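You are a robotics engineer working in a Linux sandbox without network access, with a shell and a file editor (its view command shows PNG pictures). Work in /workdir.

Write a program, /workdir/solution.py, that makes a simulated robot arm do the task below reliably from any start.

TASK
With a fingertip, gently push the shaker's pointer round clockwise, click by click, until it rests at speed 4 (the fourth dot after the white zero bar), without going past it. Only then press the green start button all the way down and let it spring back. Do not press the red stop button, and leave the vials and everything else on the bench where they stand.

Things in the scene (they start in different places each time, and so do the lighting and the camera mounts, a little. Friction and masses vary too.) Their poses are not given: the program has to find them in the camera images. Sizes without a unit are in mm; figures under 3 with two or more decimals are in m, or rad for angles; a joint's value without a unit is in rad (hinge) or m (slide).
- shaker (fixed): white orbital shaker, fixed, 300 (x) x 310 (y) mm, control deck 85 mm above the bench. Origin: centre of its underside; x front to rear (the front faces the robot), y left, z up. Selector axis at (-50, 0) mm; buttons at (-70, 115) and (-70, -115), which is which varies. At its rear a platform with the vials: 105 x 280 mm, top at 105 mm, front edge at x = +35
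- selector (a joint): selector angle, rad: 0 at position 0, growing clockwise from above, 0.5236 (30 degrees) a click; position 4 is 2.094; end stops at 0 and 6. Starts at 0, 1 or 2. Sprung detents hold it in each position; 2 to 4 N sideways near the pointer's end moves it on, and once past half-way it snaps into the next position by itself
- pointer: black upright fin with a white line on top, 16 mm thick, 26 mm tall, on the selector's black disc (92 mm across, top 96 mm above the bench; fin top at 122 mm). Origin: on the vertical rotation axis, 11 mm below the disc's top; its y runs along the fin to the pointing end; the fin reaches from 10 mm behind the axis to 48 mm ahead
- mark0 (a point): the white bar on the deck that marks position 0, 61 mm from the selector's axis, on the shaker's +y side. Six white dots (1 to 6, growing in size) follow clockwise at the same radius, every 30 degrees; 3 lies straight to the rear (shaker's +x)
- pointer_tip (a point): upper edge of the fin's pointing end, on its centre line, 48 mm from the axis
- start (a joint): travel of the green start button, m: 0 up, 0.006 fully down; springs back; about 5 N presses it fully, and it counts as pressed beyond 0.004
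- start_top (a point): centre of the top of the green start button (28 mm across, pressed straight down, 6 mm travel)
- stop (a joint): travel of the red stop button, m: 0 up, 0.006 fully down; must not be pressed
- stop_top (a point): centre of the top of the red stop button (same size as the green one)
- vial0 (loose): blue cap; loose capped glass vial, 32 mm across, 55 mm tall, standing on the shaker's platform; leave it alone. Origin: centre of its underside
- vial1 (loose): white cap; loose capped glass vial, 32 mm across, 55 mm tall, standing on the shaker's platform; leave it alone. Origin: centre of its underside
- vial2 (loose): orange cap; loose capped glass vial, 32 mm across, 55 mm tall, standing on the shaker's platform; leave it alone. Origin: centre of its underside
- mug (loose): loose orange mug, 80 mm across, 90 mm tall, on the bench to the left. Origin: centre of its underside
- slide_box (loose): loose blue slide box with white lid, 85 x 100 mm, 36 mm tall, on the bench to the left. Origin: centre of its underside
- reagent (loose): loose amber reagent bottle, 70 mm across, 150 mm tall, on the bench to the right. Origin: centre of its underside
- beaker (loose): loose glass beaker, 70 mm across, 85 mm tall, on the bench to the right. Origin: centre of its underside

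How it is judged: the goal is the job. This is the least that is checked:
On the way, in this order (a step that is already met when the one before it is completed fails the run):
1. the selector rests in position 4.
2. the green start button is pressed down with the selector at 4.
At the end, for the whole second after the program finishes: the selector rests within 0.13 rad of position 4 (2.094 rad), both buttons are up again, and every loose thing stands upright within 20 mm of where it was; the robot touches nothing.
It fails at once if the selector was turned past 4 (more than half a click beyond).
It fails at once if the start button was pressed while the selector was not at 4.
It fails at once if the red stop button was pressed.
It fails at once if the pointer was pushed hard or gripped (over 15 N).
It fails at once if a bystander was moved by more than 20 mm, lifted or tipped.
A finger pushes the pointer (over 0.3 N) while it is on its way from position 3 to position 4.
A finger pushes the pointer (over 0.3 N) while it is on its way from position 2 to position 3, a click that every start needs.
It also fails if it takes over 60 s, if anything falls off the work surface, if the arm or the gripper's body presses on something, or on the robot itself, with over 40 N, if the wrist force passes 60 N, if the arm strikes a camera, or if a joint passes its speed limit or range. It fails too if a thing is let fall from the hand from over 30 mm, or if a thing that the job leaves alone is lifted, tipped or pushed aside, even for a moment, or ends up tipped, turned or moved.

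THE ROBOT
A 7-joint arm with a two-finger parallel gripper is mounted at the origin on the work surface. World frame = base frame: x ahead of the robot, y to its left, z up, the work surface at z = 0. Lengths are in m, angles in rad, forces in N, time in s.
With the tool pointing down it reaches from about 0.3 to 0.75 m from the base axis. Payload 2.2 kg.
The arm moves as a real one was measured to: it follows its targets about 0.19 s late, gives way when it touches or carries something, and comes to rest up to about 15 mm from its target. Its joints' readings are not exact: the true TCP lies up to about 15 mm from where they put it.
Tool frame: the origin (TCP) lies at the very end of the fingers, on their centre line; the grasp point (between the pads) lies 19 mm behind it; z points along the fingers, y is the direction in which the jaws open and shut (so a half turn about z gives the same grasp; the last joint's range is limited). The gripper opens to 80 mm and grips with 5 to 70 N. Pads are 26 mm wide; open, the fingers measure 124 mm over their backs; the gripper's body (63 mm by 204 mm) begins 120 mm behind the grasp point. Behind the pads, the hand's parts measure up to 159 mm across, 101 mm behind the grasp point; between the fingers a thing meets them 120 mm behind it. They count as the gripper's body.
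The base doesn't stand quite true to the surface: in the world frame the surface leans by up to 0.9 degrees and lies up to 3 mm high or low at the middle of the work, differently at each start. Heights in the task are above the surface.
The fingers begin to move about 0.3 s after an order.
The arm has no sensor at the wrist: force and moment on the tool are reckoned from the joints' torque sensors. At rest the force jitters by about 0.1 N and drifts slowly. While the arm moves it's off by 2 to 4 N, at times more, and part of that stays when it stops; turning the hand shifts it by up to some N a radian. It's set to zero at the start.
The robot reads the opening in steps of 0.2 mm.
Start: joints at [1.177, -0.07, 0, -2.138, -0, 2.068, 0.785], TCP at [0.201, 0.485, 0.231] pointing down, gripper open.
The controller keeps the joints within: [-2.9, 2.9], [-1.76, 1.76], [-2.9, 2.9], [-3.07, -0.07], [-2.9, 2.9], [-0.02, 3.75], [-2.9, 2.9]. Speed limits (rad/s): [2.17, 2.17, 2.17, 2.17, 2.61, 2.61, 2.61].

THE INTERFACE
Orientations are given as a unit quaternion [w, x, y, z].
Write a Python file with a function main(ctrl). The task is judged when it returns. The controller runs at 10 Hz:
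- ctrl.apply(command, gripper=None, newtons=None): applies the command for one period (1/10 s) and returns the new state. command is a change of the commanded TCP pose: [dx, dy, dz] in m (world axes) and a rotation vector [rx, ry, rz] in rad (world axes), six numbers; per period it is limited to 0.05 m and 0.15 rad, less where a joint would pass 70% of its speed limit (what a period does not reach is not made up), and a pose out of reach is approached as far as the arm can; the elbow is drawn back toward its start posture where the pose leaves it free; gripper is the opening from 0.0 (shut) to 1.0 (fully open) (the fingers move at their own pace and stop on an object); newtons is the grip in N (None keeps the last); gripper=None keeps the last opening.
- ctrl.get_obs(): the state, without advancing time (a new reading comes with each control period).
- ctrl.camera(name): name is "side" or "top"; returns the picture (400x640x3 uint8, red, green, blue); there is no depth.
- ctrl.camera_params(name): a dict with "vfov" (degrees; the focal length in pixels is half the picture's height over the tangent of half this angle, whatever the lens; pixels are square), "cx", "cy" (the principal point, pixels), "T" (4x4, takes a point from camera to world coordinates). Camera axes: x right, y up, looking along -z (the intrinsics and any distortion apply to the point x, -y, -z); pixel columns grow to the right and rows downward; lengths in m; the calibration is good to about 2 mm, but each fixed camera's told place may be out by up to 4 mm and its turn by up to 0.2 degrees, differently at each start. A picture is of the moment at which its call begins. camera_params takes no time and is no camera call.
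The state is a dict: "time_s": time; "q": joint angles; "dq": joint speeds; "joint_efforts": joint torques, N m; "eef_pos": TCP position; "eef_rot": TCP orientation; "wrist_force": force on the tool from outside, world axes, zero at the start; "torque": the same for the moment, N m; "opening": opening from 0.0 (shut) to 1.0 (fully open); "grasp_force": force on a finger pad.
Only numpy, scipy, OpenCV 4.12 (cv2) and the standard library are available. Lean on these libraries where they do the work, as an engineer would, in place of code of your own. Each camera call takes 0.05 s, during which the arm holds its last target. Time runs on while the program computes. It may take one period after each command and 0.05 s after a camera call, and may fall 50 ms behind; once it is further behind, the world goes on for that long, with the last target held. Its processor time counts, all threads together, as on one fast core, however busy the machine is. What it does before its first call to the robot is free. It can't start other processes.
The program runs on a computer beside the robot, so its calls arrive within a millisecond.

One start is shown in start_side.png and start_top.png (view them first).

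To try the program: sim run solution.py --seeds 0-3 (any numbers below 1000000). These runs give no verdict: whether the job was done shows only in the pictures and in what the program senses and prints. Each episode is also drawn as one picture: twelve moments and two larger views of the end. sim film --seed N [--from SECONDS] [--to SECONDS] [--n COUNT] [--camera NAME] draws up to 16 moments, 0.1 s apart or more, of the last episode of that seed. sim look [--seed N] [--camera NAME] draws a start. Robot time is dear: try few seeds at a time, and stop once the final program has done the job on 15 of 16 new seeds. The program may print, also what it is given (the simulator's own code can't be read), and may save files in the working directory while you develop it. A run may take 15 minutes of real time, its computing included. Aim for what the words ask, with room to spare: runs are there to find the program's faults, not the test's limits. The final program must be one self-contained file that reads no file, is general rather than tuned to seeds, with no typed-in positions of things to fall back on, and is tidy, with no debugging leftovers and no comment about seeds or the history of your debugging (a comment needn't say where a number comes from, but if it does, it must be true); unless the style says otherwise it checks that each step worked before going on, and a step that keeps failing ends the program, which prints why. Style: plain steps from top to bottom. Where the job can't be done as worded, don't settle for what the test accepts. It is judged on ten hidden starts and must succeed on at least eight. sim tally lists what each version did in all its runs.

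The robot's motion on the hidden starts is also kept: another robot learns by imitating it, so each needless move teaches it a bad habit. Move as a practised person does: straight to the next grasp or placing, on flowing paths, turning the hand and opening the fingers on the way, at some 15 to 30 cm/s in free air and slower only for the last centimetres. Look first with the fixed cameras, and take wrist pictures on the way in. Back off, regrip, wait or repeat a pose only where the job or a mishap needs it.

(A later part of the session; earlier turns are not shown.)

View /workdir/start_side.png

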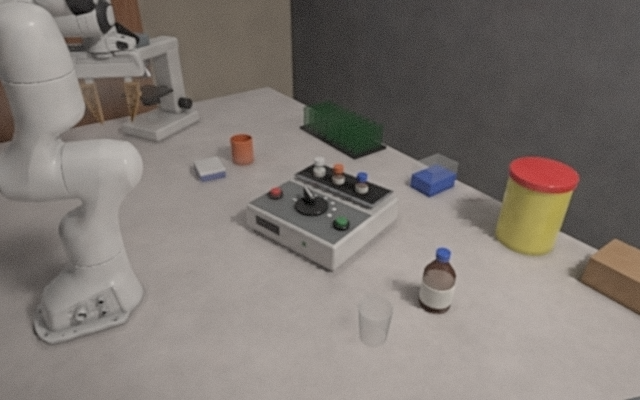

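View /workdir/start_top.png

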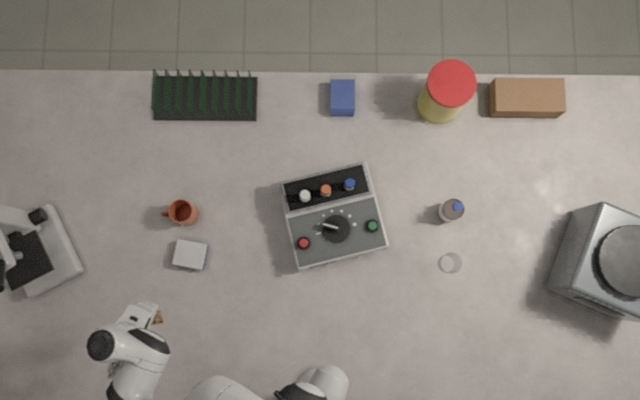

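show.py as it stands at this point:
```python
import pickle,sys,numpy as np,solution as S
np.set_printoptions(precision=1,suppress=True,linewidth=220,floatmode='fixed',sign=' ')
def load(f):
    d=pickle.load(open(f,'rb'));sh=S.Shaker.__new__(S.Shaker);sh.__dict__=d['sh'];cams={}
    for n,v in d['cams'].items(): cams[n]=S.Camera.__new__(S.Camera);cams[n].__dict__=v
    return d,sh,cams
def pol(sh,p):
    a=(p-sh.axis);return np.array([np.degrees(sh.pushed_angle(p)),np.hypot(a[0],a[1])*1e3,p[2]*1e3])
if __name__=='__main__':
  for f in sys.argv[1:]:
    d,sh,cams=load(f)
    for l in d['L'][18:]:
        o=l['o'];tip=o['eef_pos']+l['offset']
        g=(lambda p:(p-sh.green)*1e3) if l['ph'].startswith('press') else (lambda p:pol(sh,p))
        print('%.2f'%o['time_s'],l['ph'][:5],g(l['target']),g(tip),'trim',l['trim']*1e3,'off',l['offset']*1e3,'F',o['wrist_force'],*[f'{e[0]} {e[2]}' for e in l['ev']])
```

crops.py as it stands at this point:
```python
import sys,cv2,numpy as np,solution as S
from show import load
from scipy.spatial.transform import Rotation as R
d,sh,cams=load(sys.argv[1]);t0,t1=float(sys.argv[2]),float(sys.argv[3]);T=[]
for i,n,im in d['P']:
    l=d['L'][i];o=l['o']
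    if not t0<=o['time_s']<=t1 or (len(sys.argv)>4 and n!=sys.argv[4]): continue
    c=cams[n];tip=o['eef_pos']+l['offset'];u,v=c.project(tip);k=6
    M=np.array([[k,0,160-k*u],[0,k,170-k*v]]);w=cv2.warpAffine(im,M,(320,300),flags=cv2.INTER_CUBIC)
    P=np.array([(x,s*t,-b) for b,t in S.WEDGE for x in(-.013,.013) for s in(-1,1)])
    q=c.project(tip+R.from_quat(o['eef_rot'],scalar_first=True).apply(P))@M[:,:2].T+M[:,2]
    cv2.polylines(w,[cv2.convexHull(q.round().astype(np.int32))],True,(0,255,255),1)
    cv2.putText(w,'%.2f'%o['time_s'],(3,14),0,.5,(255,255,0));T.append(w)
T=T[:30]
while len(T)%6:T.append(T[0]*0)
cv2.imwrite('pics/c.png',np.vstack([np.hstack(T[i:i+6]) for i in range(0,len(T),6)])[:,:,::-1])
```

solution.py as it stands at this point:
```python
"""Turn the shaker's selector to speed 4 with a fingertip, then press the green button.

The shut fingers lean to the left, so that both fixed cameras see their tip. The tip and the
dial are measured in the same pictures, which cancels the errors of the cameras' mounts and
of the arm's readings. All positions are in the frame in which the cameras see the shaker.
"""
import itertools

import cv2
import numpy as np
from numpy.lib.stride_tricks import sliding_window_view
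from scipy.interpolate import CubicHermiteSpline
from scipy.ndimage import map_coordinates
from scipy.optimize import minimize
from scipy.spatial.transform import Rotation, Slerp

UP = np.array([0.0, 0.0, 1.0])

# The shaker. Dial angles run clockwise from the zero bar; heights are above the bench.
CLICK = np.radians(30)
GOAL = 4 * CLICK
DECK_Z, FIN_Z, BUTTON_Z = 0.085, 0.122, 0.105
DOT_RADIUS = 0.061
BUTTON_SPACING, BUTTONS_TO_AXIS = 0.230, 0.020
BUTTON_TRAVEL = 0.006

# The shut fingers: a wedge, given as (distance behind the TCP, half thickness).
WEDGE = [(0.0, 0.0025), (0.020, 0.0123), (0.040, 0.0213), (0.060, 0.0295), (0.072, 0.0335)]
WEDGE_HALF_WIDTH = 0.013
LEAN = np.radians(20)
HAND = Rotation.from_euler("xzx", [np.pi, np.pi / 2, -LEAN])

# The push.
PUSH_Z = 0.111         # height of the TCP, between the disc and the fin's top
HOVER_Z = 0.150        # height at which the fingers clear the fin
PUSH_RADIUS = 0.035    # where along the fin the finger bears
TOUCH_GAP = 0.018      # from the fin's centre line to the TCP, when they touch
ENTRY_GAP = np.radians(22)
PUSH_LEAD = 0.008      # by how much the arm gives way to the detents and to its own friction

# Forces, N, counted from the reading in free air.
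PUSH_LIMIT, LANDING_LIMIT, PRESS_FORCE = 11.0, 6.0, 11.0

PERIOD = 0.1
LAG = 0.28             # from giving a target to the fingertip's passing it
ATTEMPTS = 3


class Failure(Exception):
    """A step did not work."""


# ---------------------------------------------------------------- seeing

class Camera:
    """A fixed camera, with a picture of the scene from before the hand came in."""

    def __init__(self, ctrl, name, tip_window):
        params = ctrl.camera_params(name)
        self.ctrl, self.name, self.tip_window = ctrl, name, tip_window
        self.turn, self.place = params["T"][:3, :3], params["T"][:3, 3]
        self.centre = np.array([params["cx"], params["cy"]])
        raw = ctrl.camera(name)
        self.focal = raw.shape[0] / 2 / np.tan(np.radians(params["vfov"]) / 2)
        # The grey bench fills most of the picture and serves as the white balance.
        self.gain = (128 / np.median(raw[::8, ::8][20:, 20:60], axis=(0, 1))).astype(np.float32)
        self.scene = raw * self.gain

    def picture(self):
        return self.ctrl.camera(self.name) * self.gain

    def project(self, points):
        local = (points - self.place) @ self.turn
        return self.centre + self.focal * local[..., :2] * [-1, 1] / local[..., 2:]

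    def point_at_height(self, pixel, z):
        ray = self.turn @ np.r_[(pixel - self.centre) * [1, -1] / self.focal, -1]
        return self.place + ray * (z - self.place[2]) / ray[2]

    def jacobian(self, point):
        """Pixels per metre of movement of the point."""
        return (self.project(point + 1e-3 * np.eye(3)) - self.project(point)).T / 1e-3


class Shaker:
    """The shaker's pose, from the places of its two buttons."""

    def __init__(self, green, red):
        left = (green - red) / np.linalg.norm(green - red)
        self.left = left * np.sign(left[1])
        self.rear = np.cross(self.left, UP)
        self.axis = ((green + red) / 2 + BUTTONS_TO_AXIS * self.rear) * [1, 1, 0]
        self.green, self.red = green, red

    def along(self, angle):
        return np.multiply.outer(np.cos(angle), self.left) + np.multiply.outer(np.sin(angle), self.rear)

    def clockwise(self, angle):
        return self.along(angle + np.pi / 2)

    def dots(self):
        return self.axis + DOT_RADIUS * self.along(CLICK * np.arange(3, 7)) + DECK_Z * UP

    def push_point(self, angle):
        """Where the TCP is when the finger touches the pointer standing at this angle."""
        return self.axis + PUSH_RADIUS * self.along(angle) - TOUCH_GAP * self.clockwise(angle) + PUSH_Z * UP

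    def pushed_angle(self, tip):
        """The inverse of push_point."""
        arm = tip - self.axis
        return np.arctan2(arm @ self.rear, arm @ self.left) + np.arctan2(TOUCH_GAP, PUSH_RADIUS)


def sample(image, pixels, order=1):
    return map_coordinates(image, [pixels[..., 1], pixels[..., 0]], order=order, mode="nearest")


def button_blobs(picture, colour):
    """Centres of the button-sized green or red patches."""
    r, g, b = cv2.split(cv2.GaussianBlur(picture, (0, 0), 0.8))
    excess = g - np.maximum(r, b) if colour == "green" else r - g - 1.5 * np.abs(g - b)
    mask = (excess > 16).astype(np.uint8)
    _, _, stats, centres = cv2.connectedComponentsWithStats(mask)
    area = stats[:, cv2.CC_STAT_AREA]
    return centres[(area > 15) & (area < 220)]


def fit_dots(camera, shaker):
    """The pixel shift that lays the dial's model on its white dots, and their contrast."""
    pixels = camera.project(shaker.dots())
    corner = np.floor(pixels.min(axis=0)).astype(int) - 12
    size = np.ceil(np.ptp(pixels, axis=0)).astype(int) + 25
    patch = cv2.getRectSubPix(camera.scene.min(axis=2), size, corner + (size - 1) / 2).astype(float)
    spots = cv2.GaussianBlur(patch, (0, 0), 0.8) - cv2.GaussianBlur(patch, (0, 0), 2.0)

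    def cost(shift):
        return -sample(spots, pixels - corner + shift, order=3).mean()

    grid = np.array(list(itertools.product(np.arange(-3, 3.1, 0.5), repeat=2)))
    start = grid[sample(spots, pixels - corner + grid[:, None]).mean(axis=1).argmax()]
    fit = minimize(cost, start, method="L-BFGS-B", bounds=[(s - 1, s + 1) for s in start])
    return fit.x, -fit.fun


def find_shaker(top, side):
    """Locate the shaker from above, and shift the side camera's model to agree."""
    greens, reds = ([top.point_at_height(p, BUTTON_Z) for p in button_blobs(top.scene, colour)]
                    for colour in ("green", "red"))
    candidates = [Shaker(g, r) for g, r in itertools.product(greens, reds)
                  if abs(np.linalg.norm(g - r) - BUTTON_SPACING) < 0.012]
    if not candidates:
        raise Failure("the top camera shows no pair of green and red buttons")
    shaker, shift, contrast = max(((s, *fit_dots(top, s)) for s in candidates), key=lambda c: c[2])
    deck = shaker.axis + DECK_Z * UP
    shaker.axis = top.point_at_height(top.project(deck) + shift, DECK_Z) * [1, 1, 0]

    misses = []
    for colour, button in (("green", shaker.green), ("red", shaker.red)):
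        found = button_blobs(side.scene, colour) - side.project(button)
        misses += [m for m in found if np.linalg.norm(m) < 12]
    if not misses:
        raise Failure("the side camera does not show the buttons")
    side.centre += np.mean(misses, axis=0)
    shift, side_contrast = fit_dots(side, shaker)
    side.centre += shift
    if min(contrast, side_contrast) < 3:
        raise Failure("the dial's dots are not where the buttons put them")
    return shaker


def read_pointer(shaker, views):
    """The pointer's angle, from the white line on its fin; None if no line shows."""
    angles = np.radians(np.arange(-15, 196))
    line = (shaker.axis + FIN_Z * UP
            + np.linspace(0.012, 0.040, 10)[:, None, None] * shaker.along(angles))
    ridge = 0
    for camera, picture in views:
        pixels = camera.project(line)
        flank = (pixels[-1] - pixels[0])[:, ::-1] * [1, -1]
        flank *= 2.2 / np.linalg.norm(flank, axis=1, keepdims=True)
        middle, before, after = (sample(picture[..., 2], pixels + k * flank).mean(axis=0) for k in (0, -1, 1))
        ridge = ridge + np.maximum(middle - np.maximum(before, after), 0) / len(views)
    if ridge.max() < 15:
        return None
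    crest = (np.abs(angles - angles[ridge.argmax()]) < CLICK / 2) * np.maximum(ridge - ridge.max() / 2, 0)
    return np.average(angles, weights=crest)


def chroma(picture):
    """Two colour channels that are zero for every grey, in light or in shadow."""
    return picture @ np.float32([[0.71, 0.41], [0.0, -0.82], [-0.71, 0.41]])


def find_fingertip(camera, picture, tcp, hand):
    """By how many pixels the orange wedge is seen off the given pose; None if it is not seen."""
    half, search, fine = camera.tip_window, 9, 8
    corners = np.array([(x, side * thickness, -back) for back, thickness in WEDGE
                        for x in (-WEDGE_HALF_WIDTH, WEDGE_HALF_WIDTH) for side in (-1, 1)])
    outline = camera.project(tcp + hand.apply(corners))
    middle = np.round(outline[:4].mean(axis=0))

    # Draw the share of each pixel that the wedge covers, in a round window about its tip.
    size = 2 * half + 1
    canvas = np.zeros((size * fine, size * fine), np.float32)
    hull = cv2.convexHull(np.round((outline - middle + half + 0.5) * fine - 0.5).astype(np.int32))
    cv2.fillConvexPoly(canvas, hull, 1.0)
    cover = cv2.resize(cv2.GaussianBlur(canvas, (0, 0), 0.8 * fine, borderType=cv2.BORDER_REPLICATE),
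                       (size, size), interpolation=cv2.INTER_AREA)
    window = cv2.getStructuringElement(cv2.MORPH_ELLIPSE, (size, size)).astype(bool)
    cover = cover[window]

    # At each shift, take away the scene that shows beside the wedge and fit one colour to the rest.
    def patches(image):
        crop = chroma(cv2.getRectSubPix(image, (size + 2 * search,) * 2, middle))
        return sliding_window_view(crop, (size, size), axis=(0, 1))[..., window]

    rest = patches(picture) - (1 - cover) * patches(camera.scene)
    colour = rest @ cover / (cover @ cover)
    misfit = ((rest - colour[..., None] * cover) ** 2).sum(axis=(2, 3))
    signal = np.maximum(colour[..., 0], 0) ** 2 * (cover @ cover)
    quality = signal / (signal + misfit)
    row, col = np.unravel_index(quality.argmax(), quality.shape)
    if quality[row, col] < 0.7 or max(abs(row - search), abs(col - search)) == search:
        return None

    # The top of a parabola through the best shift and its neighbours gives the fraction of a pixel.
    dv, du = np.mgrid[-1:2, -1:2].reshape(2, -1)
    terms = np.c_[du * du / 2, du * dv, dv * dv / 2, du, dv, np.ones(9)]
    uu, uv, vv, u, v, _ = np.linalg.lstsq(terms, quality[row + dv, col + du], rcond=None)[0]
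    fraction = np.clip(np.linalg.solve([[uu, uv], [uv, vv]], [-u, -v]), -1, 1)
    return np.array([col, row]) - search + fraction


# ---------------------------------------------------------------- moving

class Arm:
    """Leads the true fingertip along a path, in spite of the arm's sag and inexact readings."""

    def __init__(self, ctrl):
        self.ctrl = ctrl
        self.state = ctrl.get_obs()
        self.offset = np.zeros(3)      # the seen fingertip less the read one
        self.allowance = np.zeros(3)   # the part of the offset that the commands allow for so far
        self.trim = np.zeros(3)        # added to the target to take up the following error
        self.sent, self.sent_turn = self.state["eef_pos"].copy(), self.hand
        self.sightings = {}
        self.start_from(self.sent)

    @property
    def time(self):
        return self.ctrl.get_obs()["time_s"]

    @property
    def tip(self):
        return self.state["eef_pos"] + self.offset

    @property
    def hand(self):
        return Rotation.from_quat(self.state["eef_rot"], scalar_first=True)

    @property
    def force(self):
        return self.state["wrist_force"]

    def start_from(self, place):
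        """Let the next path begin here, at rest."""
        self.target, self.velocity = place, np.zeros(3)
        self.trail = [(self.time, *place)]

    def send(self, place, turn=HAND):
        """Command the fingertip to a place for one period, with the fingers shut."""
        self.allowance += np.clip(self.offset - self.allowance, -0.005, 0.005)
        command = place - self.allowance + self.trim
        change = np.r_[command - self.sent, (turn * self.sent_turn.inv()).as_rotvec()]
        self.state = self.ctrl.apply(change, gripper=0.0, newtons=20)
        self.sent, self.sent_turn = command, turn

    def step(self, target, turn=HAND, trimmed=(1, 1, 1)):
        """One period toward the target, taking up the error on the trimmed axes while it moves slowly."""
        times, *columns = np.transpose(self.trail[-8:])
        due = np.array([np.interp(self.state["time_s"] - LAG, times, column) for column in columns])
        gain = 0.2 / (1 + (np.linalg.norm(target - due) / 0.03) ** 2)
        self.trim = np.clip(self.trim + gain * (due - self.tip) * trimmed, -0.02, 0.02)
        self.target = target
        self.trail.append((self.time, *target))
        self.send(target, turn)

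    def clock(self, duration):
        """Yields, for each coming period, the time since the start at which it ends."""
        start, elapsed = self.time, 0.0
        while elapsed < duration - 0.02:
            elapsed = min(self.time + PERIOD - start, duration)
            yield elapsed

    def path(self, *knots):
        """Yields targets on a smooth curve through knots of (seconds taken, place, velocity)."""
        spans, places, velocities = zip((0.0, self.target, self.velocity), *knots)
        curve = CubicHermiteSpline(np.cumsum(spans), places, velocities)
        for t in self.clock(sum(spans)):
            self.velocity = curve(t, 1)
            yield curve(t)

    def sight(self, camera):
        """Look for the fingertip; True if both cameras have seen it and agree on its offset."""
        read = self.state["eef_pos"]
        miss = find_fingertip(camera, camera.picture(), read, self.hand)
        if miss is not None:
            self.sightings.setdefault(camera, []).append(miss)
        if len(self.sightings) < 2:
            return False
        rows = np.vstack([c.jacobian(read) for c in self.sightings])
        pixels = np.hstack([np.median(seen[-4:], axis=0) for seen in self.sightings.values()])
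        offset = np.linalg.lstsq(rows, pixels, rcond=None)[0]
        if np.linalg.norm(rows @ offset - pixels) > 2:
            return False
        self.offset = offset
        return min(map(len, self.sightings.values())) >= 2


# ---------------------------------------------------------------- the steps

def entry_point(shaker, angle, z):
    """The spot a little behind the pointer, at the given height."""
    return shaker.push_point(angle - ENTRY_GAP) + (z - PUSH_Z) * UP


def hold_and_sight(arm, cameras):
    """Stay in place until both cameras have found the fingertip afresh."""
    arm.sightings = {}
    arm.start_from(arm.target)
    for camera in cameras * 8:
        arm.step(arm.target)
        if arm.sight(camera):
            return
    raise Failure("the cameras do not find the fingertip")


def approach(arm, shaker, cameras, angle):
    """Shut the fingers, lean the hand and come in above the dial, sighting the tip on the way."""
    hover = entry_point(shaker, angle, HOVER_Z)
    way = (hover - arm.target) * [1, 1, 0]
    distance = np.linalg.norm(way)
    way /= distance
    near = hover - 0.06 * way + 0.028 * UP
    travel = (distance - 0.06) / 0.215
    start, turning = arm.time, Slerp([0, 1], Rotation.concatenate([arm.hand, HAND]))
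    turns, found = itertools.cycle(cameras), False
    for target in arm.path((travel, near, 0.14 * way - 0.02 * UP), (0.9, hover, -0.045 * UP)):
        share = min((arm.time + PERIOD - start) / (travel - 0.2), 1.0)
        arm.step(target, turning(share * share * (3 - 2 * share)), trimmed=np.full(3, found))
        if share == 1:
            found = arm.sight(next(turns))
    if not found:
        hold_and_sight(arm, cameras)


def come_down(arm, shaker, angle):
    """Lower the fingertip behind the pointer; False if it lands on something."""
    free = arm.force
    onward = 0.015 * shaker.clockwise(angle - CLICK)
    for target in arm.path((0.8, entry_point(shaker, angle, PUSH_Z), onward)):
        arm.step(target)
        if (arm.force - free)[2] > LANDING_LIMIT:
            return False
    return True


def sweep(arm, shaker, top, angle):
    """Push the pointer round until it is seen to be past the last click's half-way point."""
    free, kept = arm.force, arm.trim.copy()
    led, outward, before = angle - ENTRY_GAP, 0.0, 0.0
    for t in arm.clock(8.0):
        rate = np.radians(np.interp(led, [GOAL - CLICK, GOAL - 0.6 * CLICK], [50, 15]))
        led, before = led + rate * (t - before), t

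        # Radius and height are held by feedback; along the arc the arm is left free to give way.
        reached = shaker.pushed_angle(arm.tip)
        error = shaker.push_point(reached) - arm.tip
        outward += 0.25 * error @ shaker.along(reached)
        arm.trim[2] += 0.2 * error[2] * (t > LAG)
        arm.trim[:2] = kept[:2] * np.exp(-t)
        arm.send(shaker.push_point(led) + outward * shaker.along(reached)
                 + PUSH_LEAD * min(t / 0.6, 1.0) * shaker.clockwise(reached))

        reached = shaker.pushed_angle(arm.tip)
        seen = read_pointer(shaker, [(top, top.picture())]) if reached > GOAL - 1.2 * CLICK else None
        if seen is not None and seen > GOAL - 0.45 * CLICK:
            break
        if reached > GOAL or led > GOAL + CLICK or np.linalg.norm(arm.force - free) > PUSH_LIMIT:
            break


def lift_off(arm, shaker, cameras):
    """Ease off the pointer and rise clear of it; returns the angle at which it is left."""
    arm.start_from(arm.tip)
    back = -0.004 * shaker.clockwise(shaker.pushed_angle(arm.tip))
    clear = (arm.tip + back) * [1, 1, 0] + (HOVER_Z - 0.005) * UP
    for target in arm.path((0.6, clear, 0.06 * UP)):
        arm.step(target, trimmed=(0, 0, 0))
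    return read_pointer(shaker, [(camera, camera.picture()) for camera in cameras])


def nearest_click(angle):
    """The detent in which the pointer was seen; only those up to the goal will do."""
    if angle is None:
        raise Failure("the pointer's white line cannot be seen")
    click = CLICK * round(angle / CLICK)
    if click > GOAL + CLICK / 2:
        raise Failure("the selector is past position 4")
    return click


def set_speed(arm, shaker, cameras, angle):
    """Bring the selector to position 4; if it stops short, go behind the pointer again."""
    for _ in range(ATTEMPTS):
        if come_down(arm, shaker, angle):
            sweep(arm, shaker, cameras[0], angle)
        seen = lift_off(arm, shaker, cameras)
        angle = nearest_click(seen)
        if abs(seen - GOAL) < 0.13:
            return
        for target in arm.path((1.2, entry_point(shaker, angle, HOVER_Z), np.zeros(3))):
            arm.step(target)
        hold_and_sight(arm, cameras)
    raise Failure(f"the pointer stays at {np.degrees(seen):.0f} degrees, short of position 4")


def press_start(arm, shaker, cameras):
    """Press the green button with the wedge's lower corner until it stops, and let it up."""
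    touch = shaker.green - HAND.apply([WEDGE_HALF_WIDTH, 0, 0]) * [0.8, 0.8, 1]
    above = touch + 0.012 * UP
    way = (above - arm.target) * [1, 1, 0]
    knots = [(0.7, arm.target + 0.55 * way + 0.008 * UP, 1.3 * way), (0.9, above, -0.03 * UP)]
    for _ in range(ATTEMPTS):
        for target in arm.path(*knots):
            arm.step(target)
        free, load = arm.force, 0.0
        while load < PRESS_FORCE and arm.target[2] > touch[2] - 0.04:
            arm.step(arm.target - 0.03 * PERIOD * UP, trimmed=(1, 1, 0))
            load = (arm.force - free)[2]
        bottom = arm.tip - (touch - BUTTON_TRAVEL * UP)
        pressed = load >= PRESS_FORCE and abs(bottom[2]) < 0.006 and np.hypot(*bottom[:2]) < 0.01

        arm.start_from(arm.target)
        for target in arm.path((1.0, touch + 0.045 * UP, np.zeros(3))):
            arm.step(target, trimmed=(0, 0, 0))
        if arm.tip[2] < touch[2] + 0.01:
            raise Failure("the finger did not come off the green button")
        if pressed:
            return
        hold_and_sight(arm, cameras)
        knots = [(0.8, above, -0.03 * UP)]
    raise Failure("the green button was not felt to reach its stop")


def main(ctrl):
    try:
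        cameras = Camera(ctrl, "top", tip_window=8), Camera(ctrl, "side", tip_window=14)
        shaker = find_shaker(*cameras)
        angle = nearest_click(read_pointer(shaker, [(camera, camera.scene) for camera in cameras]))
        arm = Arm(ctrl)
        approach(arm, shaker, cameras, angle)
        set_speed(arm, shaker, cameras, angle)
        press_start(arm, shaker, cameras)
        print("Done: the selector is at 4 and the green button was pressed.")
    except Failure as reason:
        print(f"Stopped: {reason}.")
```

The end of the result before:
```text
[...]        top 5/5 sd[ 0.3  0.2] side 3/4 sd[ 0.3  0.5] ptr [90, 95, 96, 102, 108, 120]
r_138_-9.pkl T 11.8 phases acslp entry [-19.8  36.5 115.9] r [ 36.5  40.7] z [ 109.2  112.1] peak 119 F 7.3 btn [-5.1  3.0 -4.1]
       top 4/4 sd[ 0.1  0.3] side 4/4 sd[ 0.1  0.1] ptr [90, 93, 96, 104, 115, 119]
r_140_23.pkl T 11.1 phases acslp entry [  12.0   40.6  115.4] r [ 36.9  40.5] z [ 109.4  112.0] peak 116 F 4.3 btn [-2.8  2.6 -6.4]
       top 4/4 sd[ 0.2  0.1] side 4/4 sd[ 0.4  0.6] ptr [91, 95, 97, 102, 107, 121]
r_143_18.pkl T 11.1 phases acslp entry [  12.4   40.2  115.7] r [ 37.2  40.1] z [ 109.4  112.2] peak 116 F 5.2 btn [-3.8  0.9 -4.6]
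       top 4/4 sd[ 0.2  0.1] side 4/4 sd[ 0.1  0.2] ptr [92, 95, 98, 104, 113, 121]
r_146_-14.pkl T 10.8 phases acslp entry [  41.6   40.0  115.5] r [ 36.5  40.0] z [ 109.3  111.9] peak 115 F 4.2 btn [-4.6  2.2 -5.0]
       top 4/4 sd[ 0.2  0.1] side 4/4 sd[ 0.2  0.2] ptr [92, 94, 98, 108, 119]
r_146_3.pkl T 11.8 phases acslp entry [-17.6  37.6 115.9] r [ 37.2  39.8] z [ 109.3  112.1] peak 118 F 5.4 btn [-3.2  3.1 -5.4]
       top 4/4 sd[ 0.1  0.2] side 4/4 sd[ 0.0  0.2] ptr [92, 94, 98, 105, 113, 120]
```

```bash
cd /workdir; python3 show.py data/r_138_-9.pkl | cut -c1-150 | sed -n '12,105p'; sim film --seed 6 --from 9.4 --to 11.4 --n 6 --camera side; sim film --seed 4 --from 4 --to 11.5 --n 12 --camera top; python3 crops.py data/r_134_24.pkl 2 9
```

View /workdir/pics/c.png

```text
3.45 appro [-22.0  39.4 150.6] [-26.2  44.2 158.7] trim [ 5.4 -1.2 -0.1] off [-7.8 -2.1 -3.1] F [-1.0 -0.6 -0.3] side [-2.3  2.0]
3.60 come_ [-22.3  39.3 145.5] [-27.4  39.7 152.9] trim [ 6.1 -1.0 -0.3] off [-7.9 -2.1 -3.0] F [-0.8 -0.8  0.2]
3.70 come_ [-22.8  39.3 139.4] [-26.9  38.6 148.9] trim [ 6.5 -0.5 -0.4] off [-7.9 -2.1 -3.0] F [-1.8 -0.9 -0.2]
3.80 come_ [-23.5  39.5 132.9] [-25.3  38.0 144.5] trim [ 6.7 -0.1 -0.5] off [-7.9 -2.1 -3.0] F [-2.1 -1.2  0.1]
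3.90 come_ [-24.1  39.7 126.4] [-23.4  37.5 139.3] trim [ 6.8  0.3 -0.5] off [-7.9 -2.1 -3.0] F [-1.8 -0.6 -0.5]
4.00 come_ [-24.4  39.8 120.4] [-21.9  37.0 133.5] trim [ 6.6  0.5 -0.7] off [-7.9 -2.1 -3.0] F [-2.1  0.2 -0.9]
4.10 come_ [-24.3  39.9 115.5] [-20.7  36.5 127.3] trim [ 6.2  0.7 -1.0] off [-7.9 -2.1 -3.0] F [-1.3  0.0  0.1]
4.20 come_ [-23.6  39.7 112.2] [-20.0  36.3 121.2] trim [ 5.6  0.8 -1.4] off [-7.9 -2.1 -3.0] F [-0.7 -0.5 -0.0]
4.30 come_ [-22.0  39.4 111.0] [-19.8  36.5 115.9] trim [ 4.7  0.8 -1.7] off [-7.9 -2.1 -3.0] F [-1.4 -0.7  0.2]
4.40 sweep [-14.9  39.4 111.0] [-19.4  36.8 112.1] trim [ 4.3  0.8 -1.7] off [-7.9 -2.1 -3.0] F [-1.3 -0.7 -0.5]
4.50 sweep [ -7.8  39.7 111.0] [-18.0  37.7 110.1] trim [ 3.9  0.7 -1.7] off [-7.9 -2.1 -3.0] F [-1.1 -2.1 -0.8]
4.60 sweep [ -0.9  40.0 111.0] [-15.4  39.3 109.2] trim [ 3.5  0.6 -1.5] off [-7.9 -2.1 -3.0] F [-2.2 -2.7 -0.3]
4.70 sweep [   6.0   40.0  111.0] [-10.7  40.4 109.5] trim [ 3.2  0.6 -1.2] off [-7.9 -2.1 -3.0] F [-2.8 -2.5 -1.3]
4.80 sweep [  12.9   39.7  111.0] [ -4.2  40.7 110.2] trim [ 2.9  0.5 -0.9] off [-7.9 -2.1 -3.0] F [-3.8 -2.0 -1.2]
4.90 sweep [  19.8   39.1  111.0] [   2.9   40.1  110.8] trim [ 2.6  0.5 -0.7] off [-7.9 -2.1 -3.0] F [-4.5 -0.5 -1.2]
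5.00 sweep [  24.8   38.7  111.0] [   7.7   39.3  110.5] trim [ 2.3  0.4 -0.7] off [-7.9 -2.1 -3.0] F [-7.4 -0.7  1.3]
5.10 sweep [  29.8   38.7  111.0] [  12.7   38.6  110.6] trim [ 2.1  0.4 -0.6] off [-7.9 -2.1 -3.0] F [-6.4 -0.3 -0.3]
5.20 sweep [  34.8   38.9  111.0] [  18.3   37.9  110.5] trim [ 1.9  0.3 -0.5] off [-7.9 -2.1 -3.0] F [-5.6 -0.7 -0.5]
5.30 sweep [  39.9   39.1  111.0] [  25.2   37.3  110.6] trim [ 1.7  0.3 -0.4] off [-7.9 -2.1 -3.0] F [-4.7 -0.6 -0.9]
5.40 sweep [  45.0   39.3  111.0] [  31.8   36.8  110.5] trim [ 1.6  0.3 -0.3] off [-7.9 -2.1 -3.0] F [-8.2  1.4  1.3]
5.50 sweep [  50.1   39.6  111.0] [  33.1   36.7  110.3] trim [ 1.4  0.3 -0.2] off [-7.9 -2.1 -3.0] F [-8.0  0.9  1.7]
5.60 sweep [  55.1   40.8  111.0] [  35.4   36.5  110.2] trim [ 1.3  0.2 -0.1] off [-7.9 -2.1 -3.0] F [-7.5  0.5  1.5]
5.70 sweep [  60.0   41.8  111.0] [  40.3   36.5  110.2] trim [ 1.2  0.2  0.1] off [-7.9 -2.1 -3.0] F [-5.7  0.9  0.4]
5.80 sweep [  65.0   42.4  111.0] [  47.4   37.1  110.4] trim [ 1.1  0.2  0.2] off [-7.9 -2.1 -3.0] F [-5.4  0.7 -0.2]
5.90 sweep [  70.2   42.6  111.0] [  56.0   38.2  110.8] trim [ 1.0  0.2  0.4] off [-7.9 -2.1 -3.0] F [-2.7  0.5 -0.9]
6.00 sweep [  75.6   42.4  111.0] [  62.5   39.1  110.7] trim [ 0.9  0.2  0.4] off [-7.9 -2.1 -3.0] F [-5.3  2.6 -0.7]
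6.10 sweep [  80.8   42.2  111.0] [  64.9   40.1  110.1] trim [ 0.8  0.1  0.4] off [-7.9 -2.1 -3.0] F [-5.2  3.3 -0.1]
6.20 sweep [  85.5   42.4  111.0] [  68.3   40.4  109.8] trim [ 0.7  0.1  0.6] off [-7.9 -2.1 -3.0] F [-4.2  3.4 -0.4]
6.30 sweep [  90.3   42.5  111.0] [  73.5   39.9  109.8] trim [ 0.6  0.1  0.9] off [-7.9 -2.1 -3.0] F [-3.4  3.7 -0.6]
6.40 sweep [  95.3   42.3  111.0] [  80.5   39.4  110.0] trim [ 0.6  0.1  1.1] off [-7.9 -2.1 -3.0] F [-3.4  2.2 -1.6]
6.50 sweep [ 100.5   42.0  111.0] [  88.8   39.2  110.6] trim [ 0.5  0.1  1.3] off [-7.9 -2.1 -3.0] F [-2.9  0.9 -1.5] ['top'] 90
6.65 sweep [ 108.1   41.9  111.0] [  94.4   39.4  110.8] trim [ 0.4  0.1  1.4] off [-7.9 -2.1 -3.0] F [-4.0  3.5 -1.9] ['top'] 93
6.80 sweep [ 113.2   41.8  111.0] [  97.5   39.1  110.9] trim [ 0.4  0.1  1.4] off [-7.9 -2.1 -3.0] F [-3.2  4.1 -2.0] ['top'] 96
6.95 sweep [ 116.1   41.8  111.0] [ 104.2   38.2  110.9] trim [ 0.3  0.1  1.5] off [-7.9 -2.1 -3.0] F [-2.0  3.0 -1.7] ['top'] 104
7.10 sweep [ 118.8   41.4  111.0] [ 112.8   37.9  111.3] trim [ 0.3  0.1  1.5] off [-7.9 -2.1 -3.0] F [-2.9  1.2 -0.9] ['top'] 115
7.25 lift_ [ 112.4   38.0  113.0] [ 119.2   37.9  111.4] trim [ 0.3  0.1  1.5] off [-7.9 -2.1 -3.0] F [-2.5  0.5 -0.3]
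7.35 lift_ [ 111.4   38.4  117.4] [ 118.7   37.9  111.3] trim [ 0.3  0.1  1.5] off [-7.9 -2.1 -3.0] F [-2.6 -0.0 -0.2]
7.45 lift_ [ 110.2   38.9  123.7] [ 115.3   38.2  111.5] trim [ 0.3  0.1  1.5] off [-7.9 -2.1 -3.0] F [-2.5 -0.8 -0.7]
7.55 lift_ [ 109.0   39.3  130.9] [ 112.5   40.0  113.3] trim [ 0.3  0.1  1.5] off [-7.9 -2.1 -3.0] F [-2.2 -1.4 -1.0]
7.65 lift_ [ 108.0   39.7  138.3] [ 111.1   41.7  117.6] trim [ 0.3  0.1  1.5] off [-7.9 -2.1 -3.0] F [-1.6 -1.0 -1.2]
7.75 lift_ [ 107.7   39.9  145.0] [ 110.3   43.0  124.3] trim [ 0.3  0.1  1.5] off [-7.9 -2.1 -3.0] F [-1.2 -0.1 -1.7] ['top', 'side'] 119
7.95 press [  51.5 -111.7   44.9] [  56.9 -114.1   33.3] trim [-0.3  0.2  2.7] off [-7.9 -2.1 -3.0] F [-1.7  0.4 -0.7]
8.05 press [  49.3 -107.4   47.7] [  56.3 -113.7   37.3] trim [-1.1  0.4  4.0] off [-7.9 -2.1 -3.0] F [-1.8 -0.4 -1.3]
8.15 press [  45.9 -100.7   49.0] [  54.9 -111.9   40.8] trim [-1.9  0.6  4.9] off [-7.9 -2.1 -3.0] F [-2.6 -1.4 -1.2]
8.25 press [ 41.5 -91.9  49.3] [  53.3 -107.7   44.4] trim [-2.4  0.7  5.5] off [-7.9 -2.1 -3.0] F [-1.1 -1.7 -1.8]
8.35 press [ 36.1 -81.3  48.9] [  51.5 -101.1   47.6] trim [-2.9  0.9  5.9] off [-7.9 -2.1 -3.0] F [-1.5 -1.0 -1.1]
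8.45 press [ 30.1 -69.4  48.3] [ 48.6 -92.1  49.4] trim [-3.5  1.1  6.0] off [-7.9 -2.1 -3.0] F [-1.6 -1.2 -0.4]
8.55 press [ 23.5 -56.3  48.0] [ 43.9 -80.5  49.6] trim [-4.1  1.3  6.0] off [-7.9 -2.1 -3.0] F [-1.3 -1.1  0.1]
8.65 press [ 17.3 -44.1  47.2] [ 37.5 -67.0  48.7] trim [-4.8  1.4  5.9] off [-7.9 -2.1 -3.0] F [-1.4  0.0 -0.5]
8.75 press [ 12.3 -34.2  45.1] [ 30.4 -52.8  47.7] trim [-5.5  1.4  5.9] off [-7.9 -2.1 -3.0] F [-1.3 -0.5  0.3]
8.85 press [  8.4 -26.3  41.8] [ 23.5 -39.8  46.5] trim [-6.2  1.3  5.9] off [-7.9 -2.1 -3.0] F [-2.3 -1.4  0.6]
8.95 press [  5.3 -20.3  37.8] [ 17.2 -29.4  44.6] trim [-7.1  1.0  6.0] off [-7.9 -2.1 -3.0] F [-1.5  0.0  0.2]
9.05 press [  3.1 -15.9  33.3] [ 11.2 -22.2  41.7] trim [-7.8  0.6  5.9] off [-7.9 -2.1 -3.0] F [-0.7  0.3 -0.2]
9.15 press [  1.6 -12.9  28.6] [  5.8 -17.7  38.1] trim [-8.3  0.2  5.8] off [-7.9 -2.1 -3.0] F [-1.0 -0.7 -0.2]
9.25 press [  0.6 -11.0  24.1] [  0.9 -15.1  34.2] trim [-8.4 -0.1  5.6] off [-7.9 -2.1 -3.0] F [-0.7 -2.0 -0.2]
9.35 press [  0.1 -10.0  19.9] [ -3.0 -13.7  30.6] trim [-8.1 -0.1  5.3] off [-7.9 -2.1 -3.0] F [-0.3 -2.5 -0.6]
9.45 press [ 0.0 -9.8 16.4] [ -5.4 -12.7  27.3] trim [-7.4  0.1  4.8] off [-7.9 -2.1 -3.0] F [-0.3 -3.2 -0.6]
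9.55 press [ 0.0 -9.8 13.4] [ -6.9 -12.2  24.5] trim [-6.3  0.4  4.8] off [-7.9 -2.1 -3.0] F [-0.2 -2.6  0.5]
9.65 press [ 0.0 -9.8 10.4] [ -7.5 -11.8  22.1] trim [-5.0  0.8  4.8] off [-7.9 -2.1 -3.0] F [-0.1 -2.4  0.5]
9.75 press [ 0.0 -9.8  7.4] [ -7.2 -11.2  19.6] trim [-3.6  1.2  4.8] off [-7.9 -2.1 -3.0] F [-0.7 -2.4  0.5]
9.85 press [ 0.0 -9.8  4.4] [ -6.7 -10.6  16.7] trim [-2.3  1.5  4.8] off [-7.9 -2.1 -3.0] F [-1.3 -1.7  0.3]
9.95 press [ 0.0 -9.8  1.4] [-6.2 -9.9 13.3] trim [-1.1  1.6  4.8] off [-7.9 -2.1 -3.0] F [-1.8 -1.0  0.0]
10.05 press [ 0.0 -9.8 -1.6] [-5.8 -9.3  9.8] trim [ 0.1  1.6  4.8] off [-7.9 -2.1 -3.0] F [-1.7  0.7  0.6]
10.15 press [ 0.0 -9.8 -4.6] [-5.7 -8.9  6.8] trim [ 1.2  1.6  4.8] off [-7.9 -2.1 -3.0] F [-2.3 -0.2  3.2]
10.25 press [ 0.0 -9.8 -7.6] [-5.7 -9.0  5.1] trim [ 2.2  1.4  4.8] off [-7.9 -2.1 -3.0] F [-2.4 -0.4  4.2]
10.35 press [  0.0  -9.8 -10.6] [-5.5 -9.1  4.0] trim [ 3.3  1.3  4.8] off [-7.9 -2.1 -3.0] F [-3.5 -0.2  4.9]
10.45 press [  0.0  -9.8 -13.6] [-5.5 -9.1  2.6] trim [ 4.3  1.1  4.8] off [-7.9 -2.1 -3.0] F [-4.1 -0.2  5.7]
10.55 press [  0.0  -9.8 -16.6] [-5.4 -9.1  0.9] trim [ 5.3  1.0  4.8] off [-7.9 -2.1 -3.0] F [-4.7  0.3  9.3]
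10.65 press [  0.0  -9.8 -19.6] [-5.2 -9.1  0.8] trim [ 6.3  0.9  4.8] off [-7.9 -2.1 -3.0] F [-5.8  0.1 10.0]
10.75 press [  0.0  -9.8 -22.6] [-5.2 -9.2  0.6] trim [ 7.3  0.8  4.8] off [-7.9 -2.1 -3.0] F [-6.6  0.5 11.7]
10.85 press [  0.0  -9.8 -20.5] [-5.1 -9.2  0.4] trim [ 7.3  0.8  4.8] off [-7.9 -2.1 -3.0] F [-7.4  0.6 13.3]
10.95 press [  0.0  -9.8 -15.1] [-5.0 -9.2  0.5] trim [ 7.3  0.8  4.8] off [-7.9 -2.1 -3.0] F [-7.9  0.4 12.4]
11.05 press [ 0.0 -9.8 -7.0] [-4.3 -9.2  1.0] trim [ 7.3  0.8  4.8] off [-7.9 -2.1 -3.0] F [-6.8  0.1  8.5]
11.15 press [ 0.0 -9.8  2.8] [-3.0 -9.3  2.0] trim [ 7.3  0.8  4.8] off [-7.9 -2.1 -3.0] F [-5.4 -0.1  4.5]
11.25 press [ 0.0 -9.8 13.4] [-0.1 -9.0  4.3] trim [ 7.3  0.8  4.8] off [-7.9 -2.1 -3.0] F [-4.2 -0.7  3.1]
11.35 press [ 0.0 -9.8 24.1] [ 4.1 -8.4  8.1] trim [ 7.3  0.8  4.8] off [-7.9 -2.1 -3.0] F [-3.2 -1.1  1.0]
11.45 press [ 0.0 -9.8 33.9] [ 7.6 -8.1 13.5] trim [ 7.3  0.8  4.8] off [-7.9 -2.1 -3.0] F [-2.4 -0.2 -0.9]
11.55 press [ 0.0 -9.8 42.0] [ 9.8 -8.5 21.0] trim [ 7.3  0.8  4.8] off [-7.9 -2.1 -3.0] F [-1.8 -0.2 -1.8]
11.65 press [ 0.0 -9.8 47.4] [11.2 -9.0 30.0] trim [ 7.3  0.8  4.8] off [-7.9 -2.1 -3.0] F [-1.7 -1.0 -1.6]
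11.75 press [ 0.0 -9.8 49.4] [11.9 -9.4 38.8] trim [ 7.3  0.8  4.8] off [-7.9 -2.1 -3.0] F [-1.6 -0.3 -0.5]
picture: /workdir/pics/part_0_6.png
picture: /workdir/pics/part_1_4.png
```

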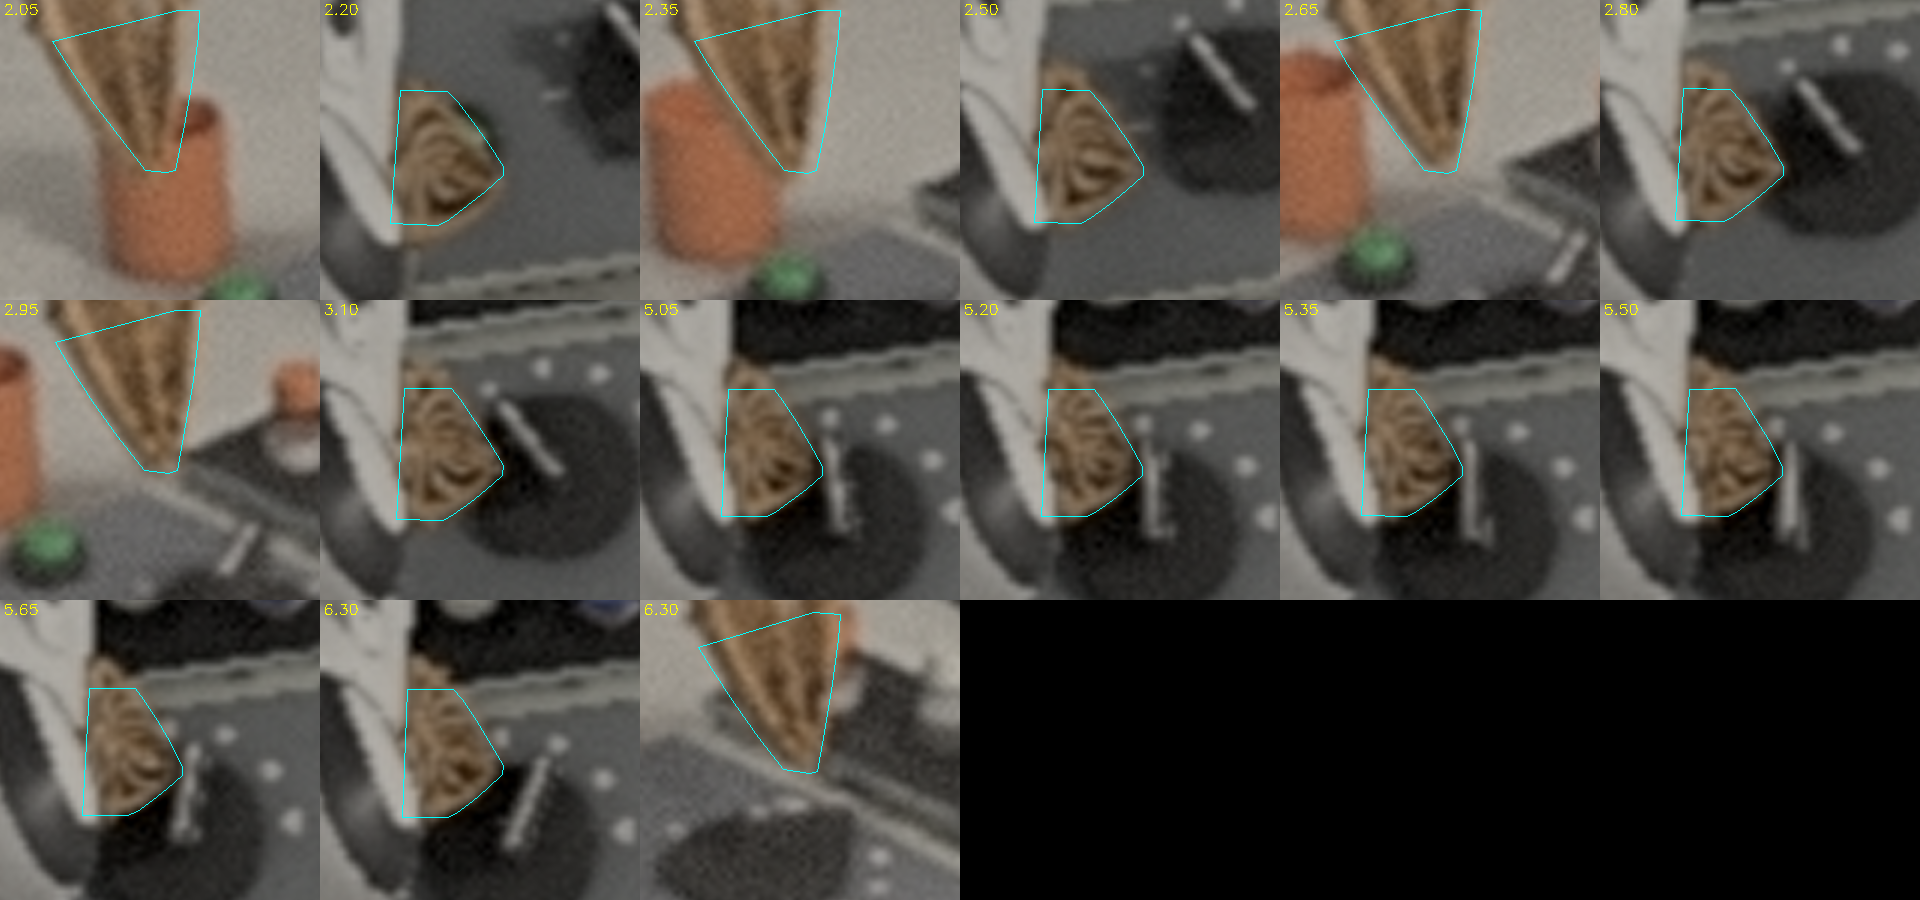

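View /workdir/pics/part_0_6.png

View /workdir/pics/part_1_4.png

```bash
cd /workdir; cat > marg.py <<'E'
import sys,numpy as np,re
from show import load
from scipy.spatial.transform import Rotation as R
src=open('solution.py').read()
src=re.sub(r"    if ridge.max\(\) <",'    Q.append(round(float(ridge.max())))\n    if ridge.max() <',src).replace("    if quality[row, col] <","    Q.append(round(float(quality[row,col]),2))\n    if quality[row, col] <").replace("    if min(contrast,","    Q.append((round(contrast),round(side_contrast),len(candidates),len(misses)))\n    if min(contrast,")
G={'Q':[]};exec(src,G);Q=G['Q']
def take():
    r=Q[:];Q.clear();return r
for f in sys.argv[1:]:
    d,sh,cams=load(f)
    for c in cams.values():G['read_pointer'](sh,[(c,c.scene)])
    a=take()
    for i,n,im in d['P']:
        if d['L'][i]['ph']!='approach':G['read_pointer'](sh,[(cams[n],im*cams[n].gain)])
    b=take();q={}
    for nm in cams:
      for i,n,im in d['P']:
        o=d['L'][i]['o']
        if n==nm and d['L'][i]['ph']=='approach':G['find_fingertip'](cams[n],im*cams[n].gain,o['eef_pos'],R.from_quat(o['eef_rot'],scalar_first=True))
      q[nm]=take()
    G['find_shaker'](cams['top'],cams['side'])
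    print(f[5:],'line0',a,'line',b,q,take())
E
python3 marg.py data/r_*.pkl
```

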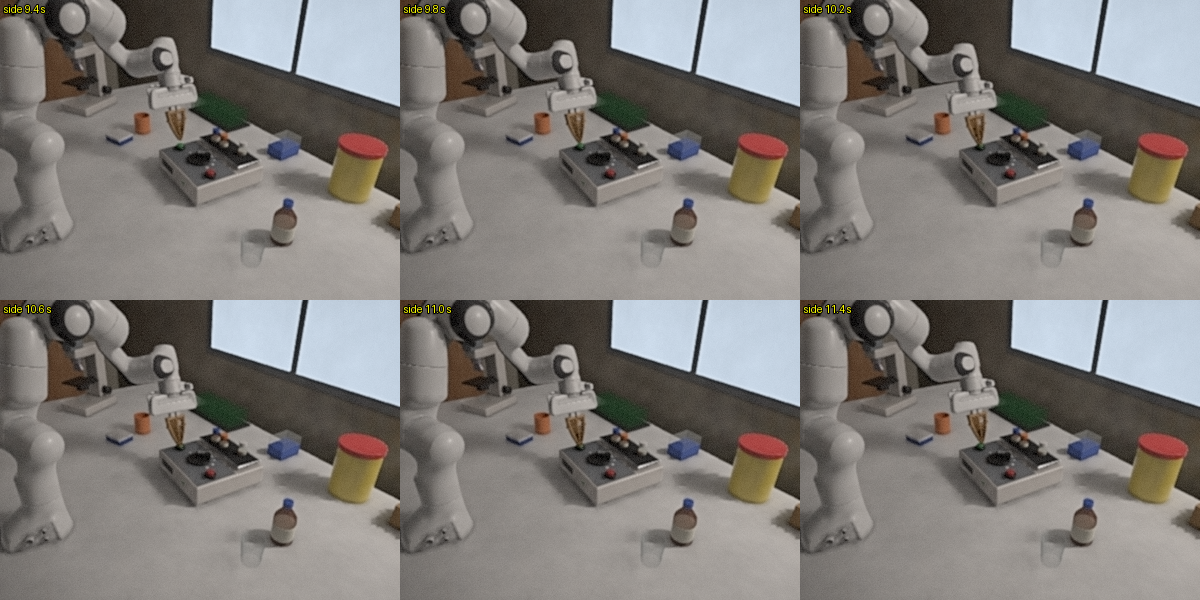

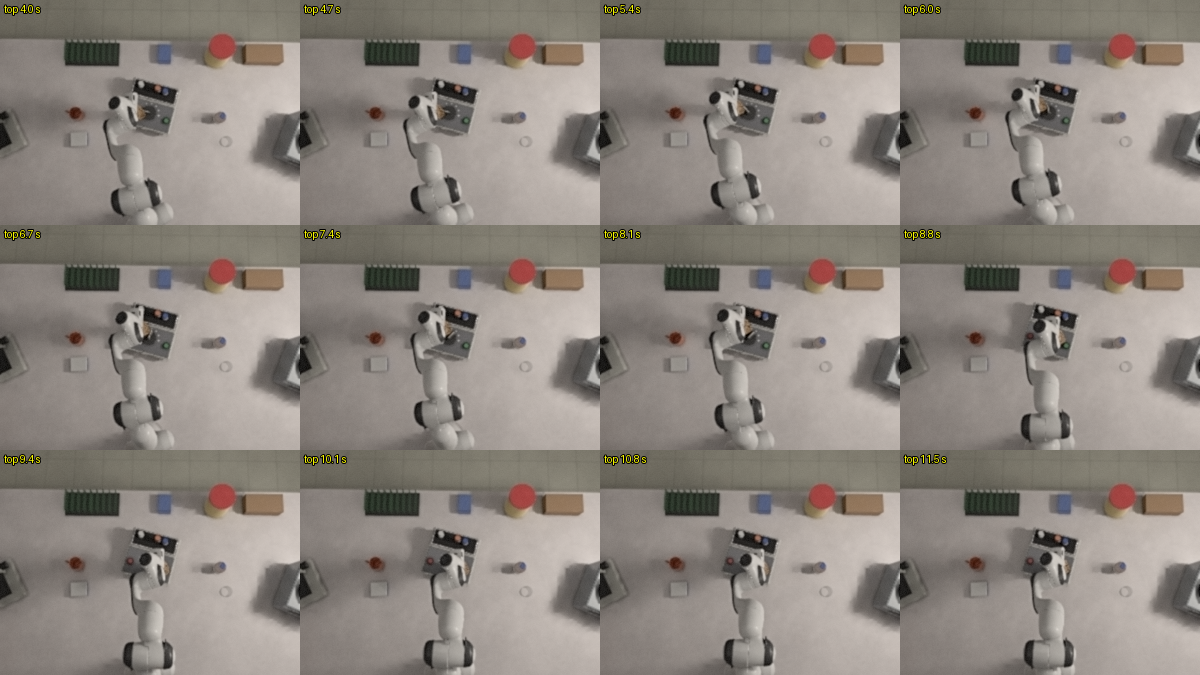

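```text
r_134_24.pkl line0 [69, 28] line [60, 55, 63, 76, 51, 63, 17] {'top': [0.97, 0.95, 0.96, 0.96, 0.96], 'side': [0.98, 0.97, 0.97, 0.98]} [(25, 17, 2, 2)]
r_138_-9.pkl line0 [68, 38] line [55, 53, 55, 55, 53, 59, 37] {'top': [0.97, 0.97, 0.96, 0.96], 'side': [0.98, 0.98, 0.97, 0.97]} [(27, 27, 1, 2)]
r_140_23.pkl line0 [68, 36] line [51, 46, 46, 45, 51, 60, 33] {'top': [0.97, 0.96, 0.96, 0.97], 'side': [0.97, 0.97, 0.97, 0.97]} [(28, 20, 1, 2)]
r_143_18.pkl line0 [74, 45] line [58, 55, 56, 53, 52, 52, 31] {'top': [0.97, 0.97, 0.97, 0.97], 'side': [0.97, 0.97, 0.97, 0.97]} [(28, 21, 1, 2)]
r_146_-14.pkl line0 [84, 37] line [79, 72, 76, 77, 82, 8] {'top': [0.97, 0.96, 0.97, 0.96], 'side': [0.97, 0.97, 0.97, 0.96]} [(28, 22, 2, 2)]
r_146_3.pkl line0 [79, 39] line [48, 57, 48, 47, 43, 61, 37] {'top': [0.98, 0.98, 0.97, 0.97], 'side': [0.97, 0.97, 0.97, 0.97]} [(28, 22, 1, 2)]
```

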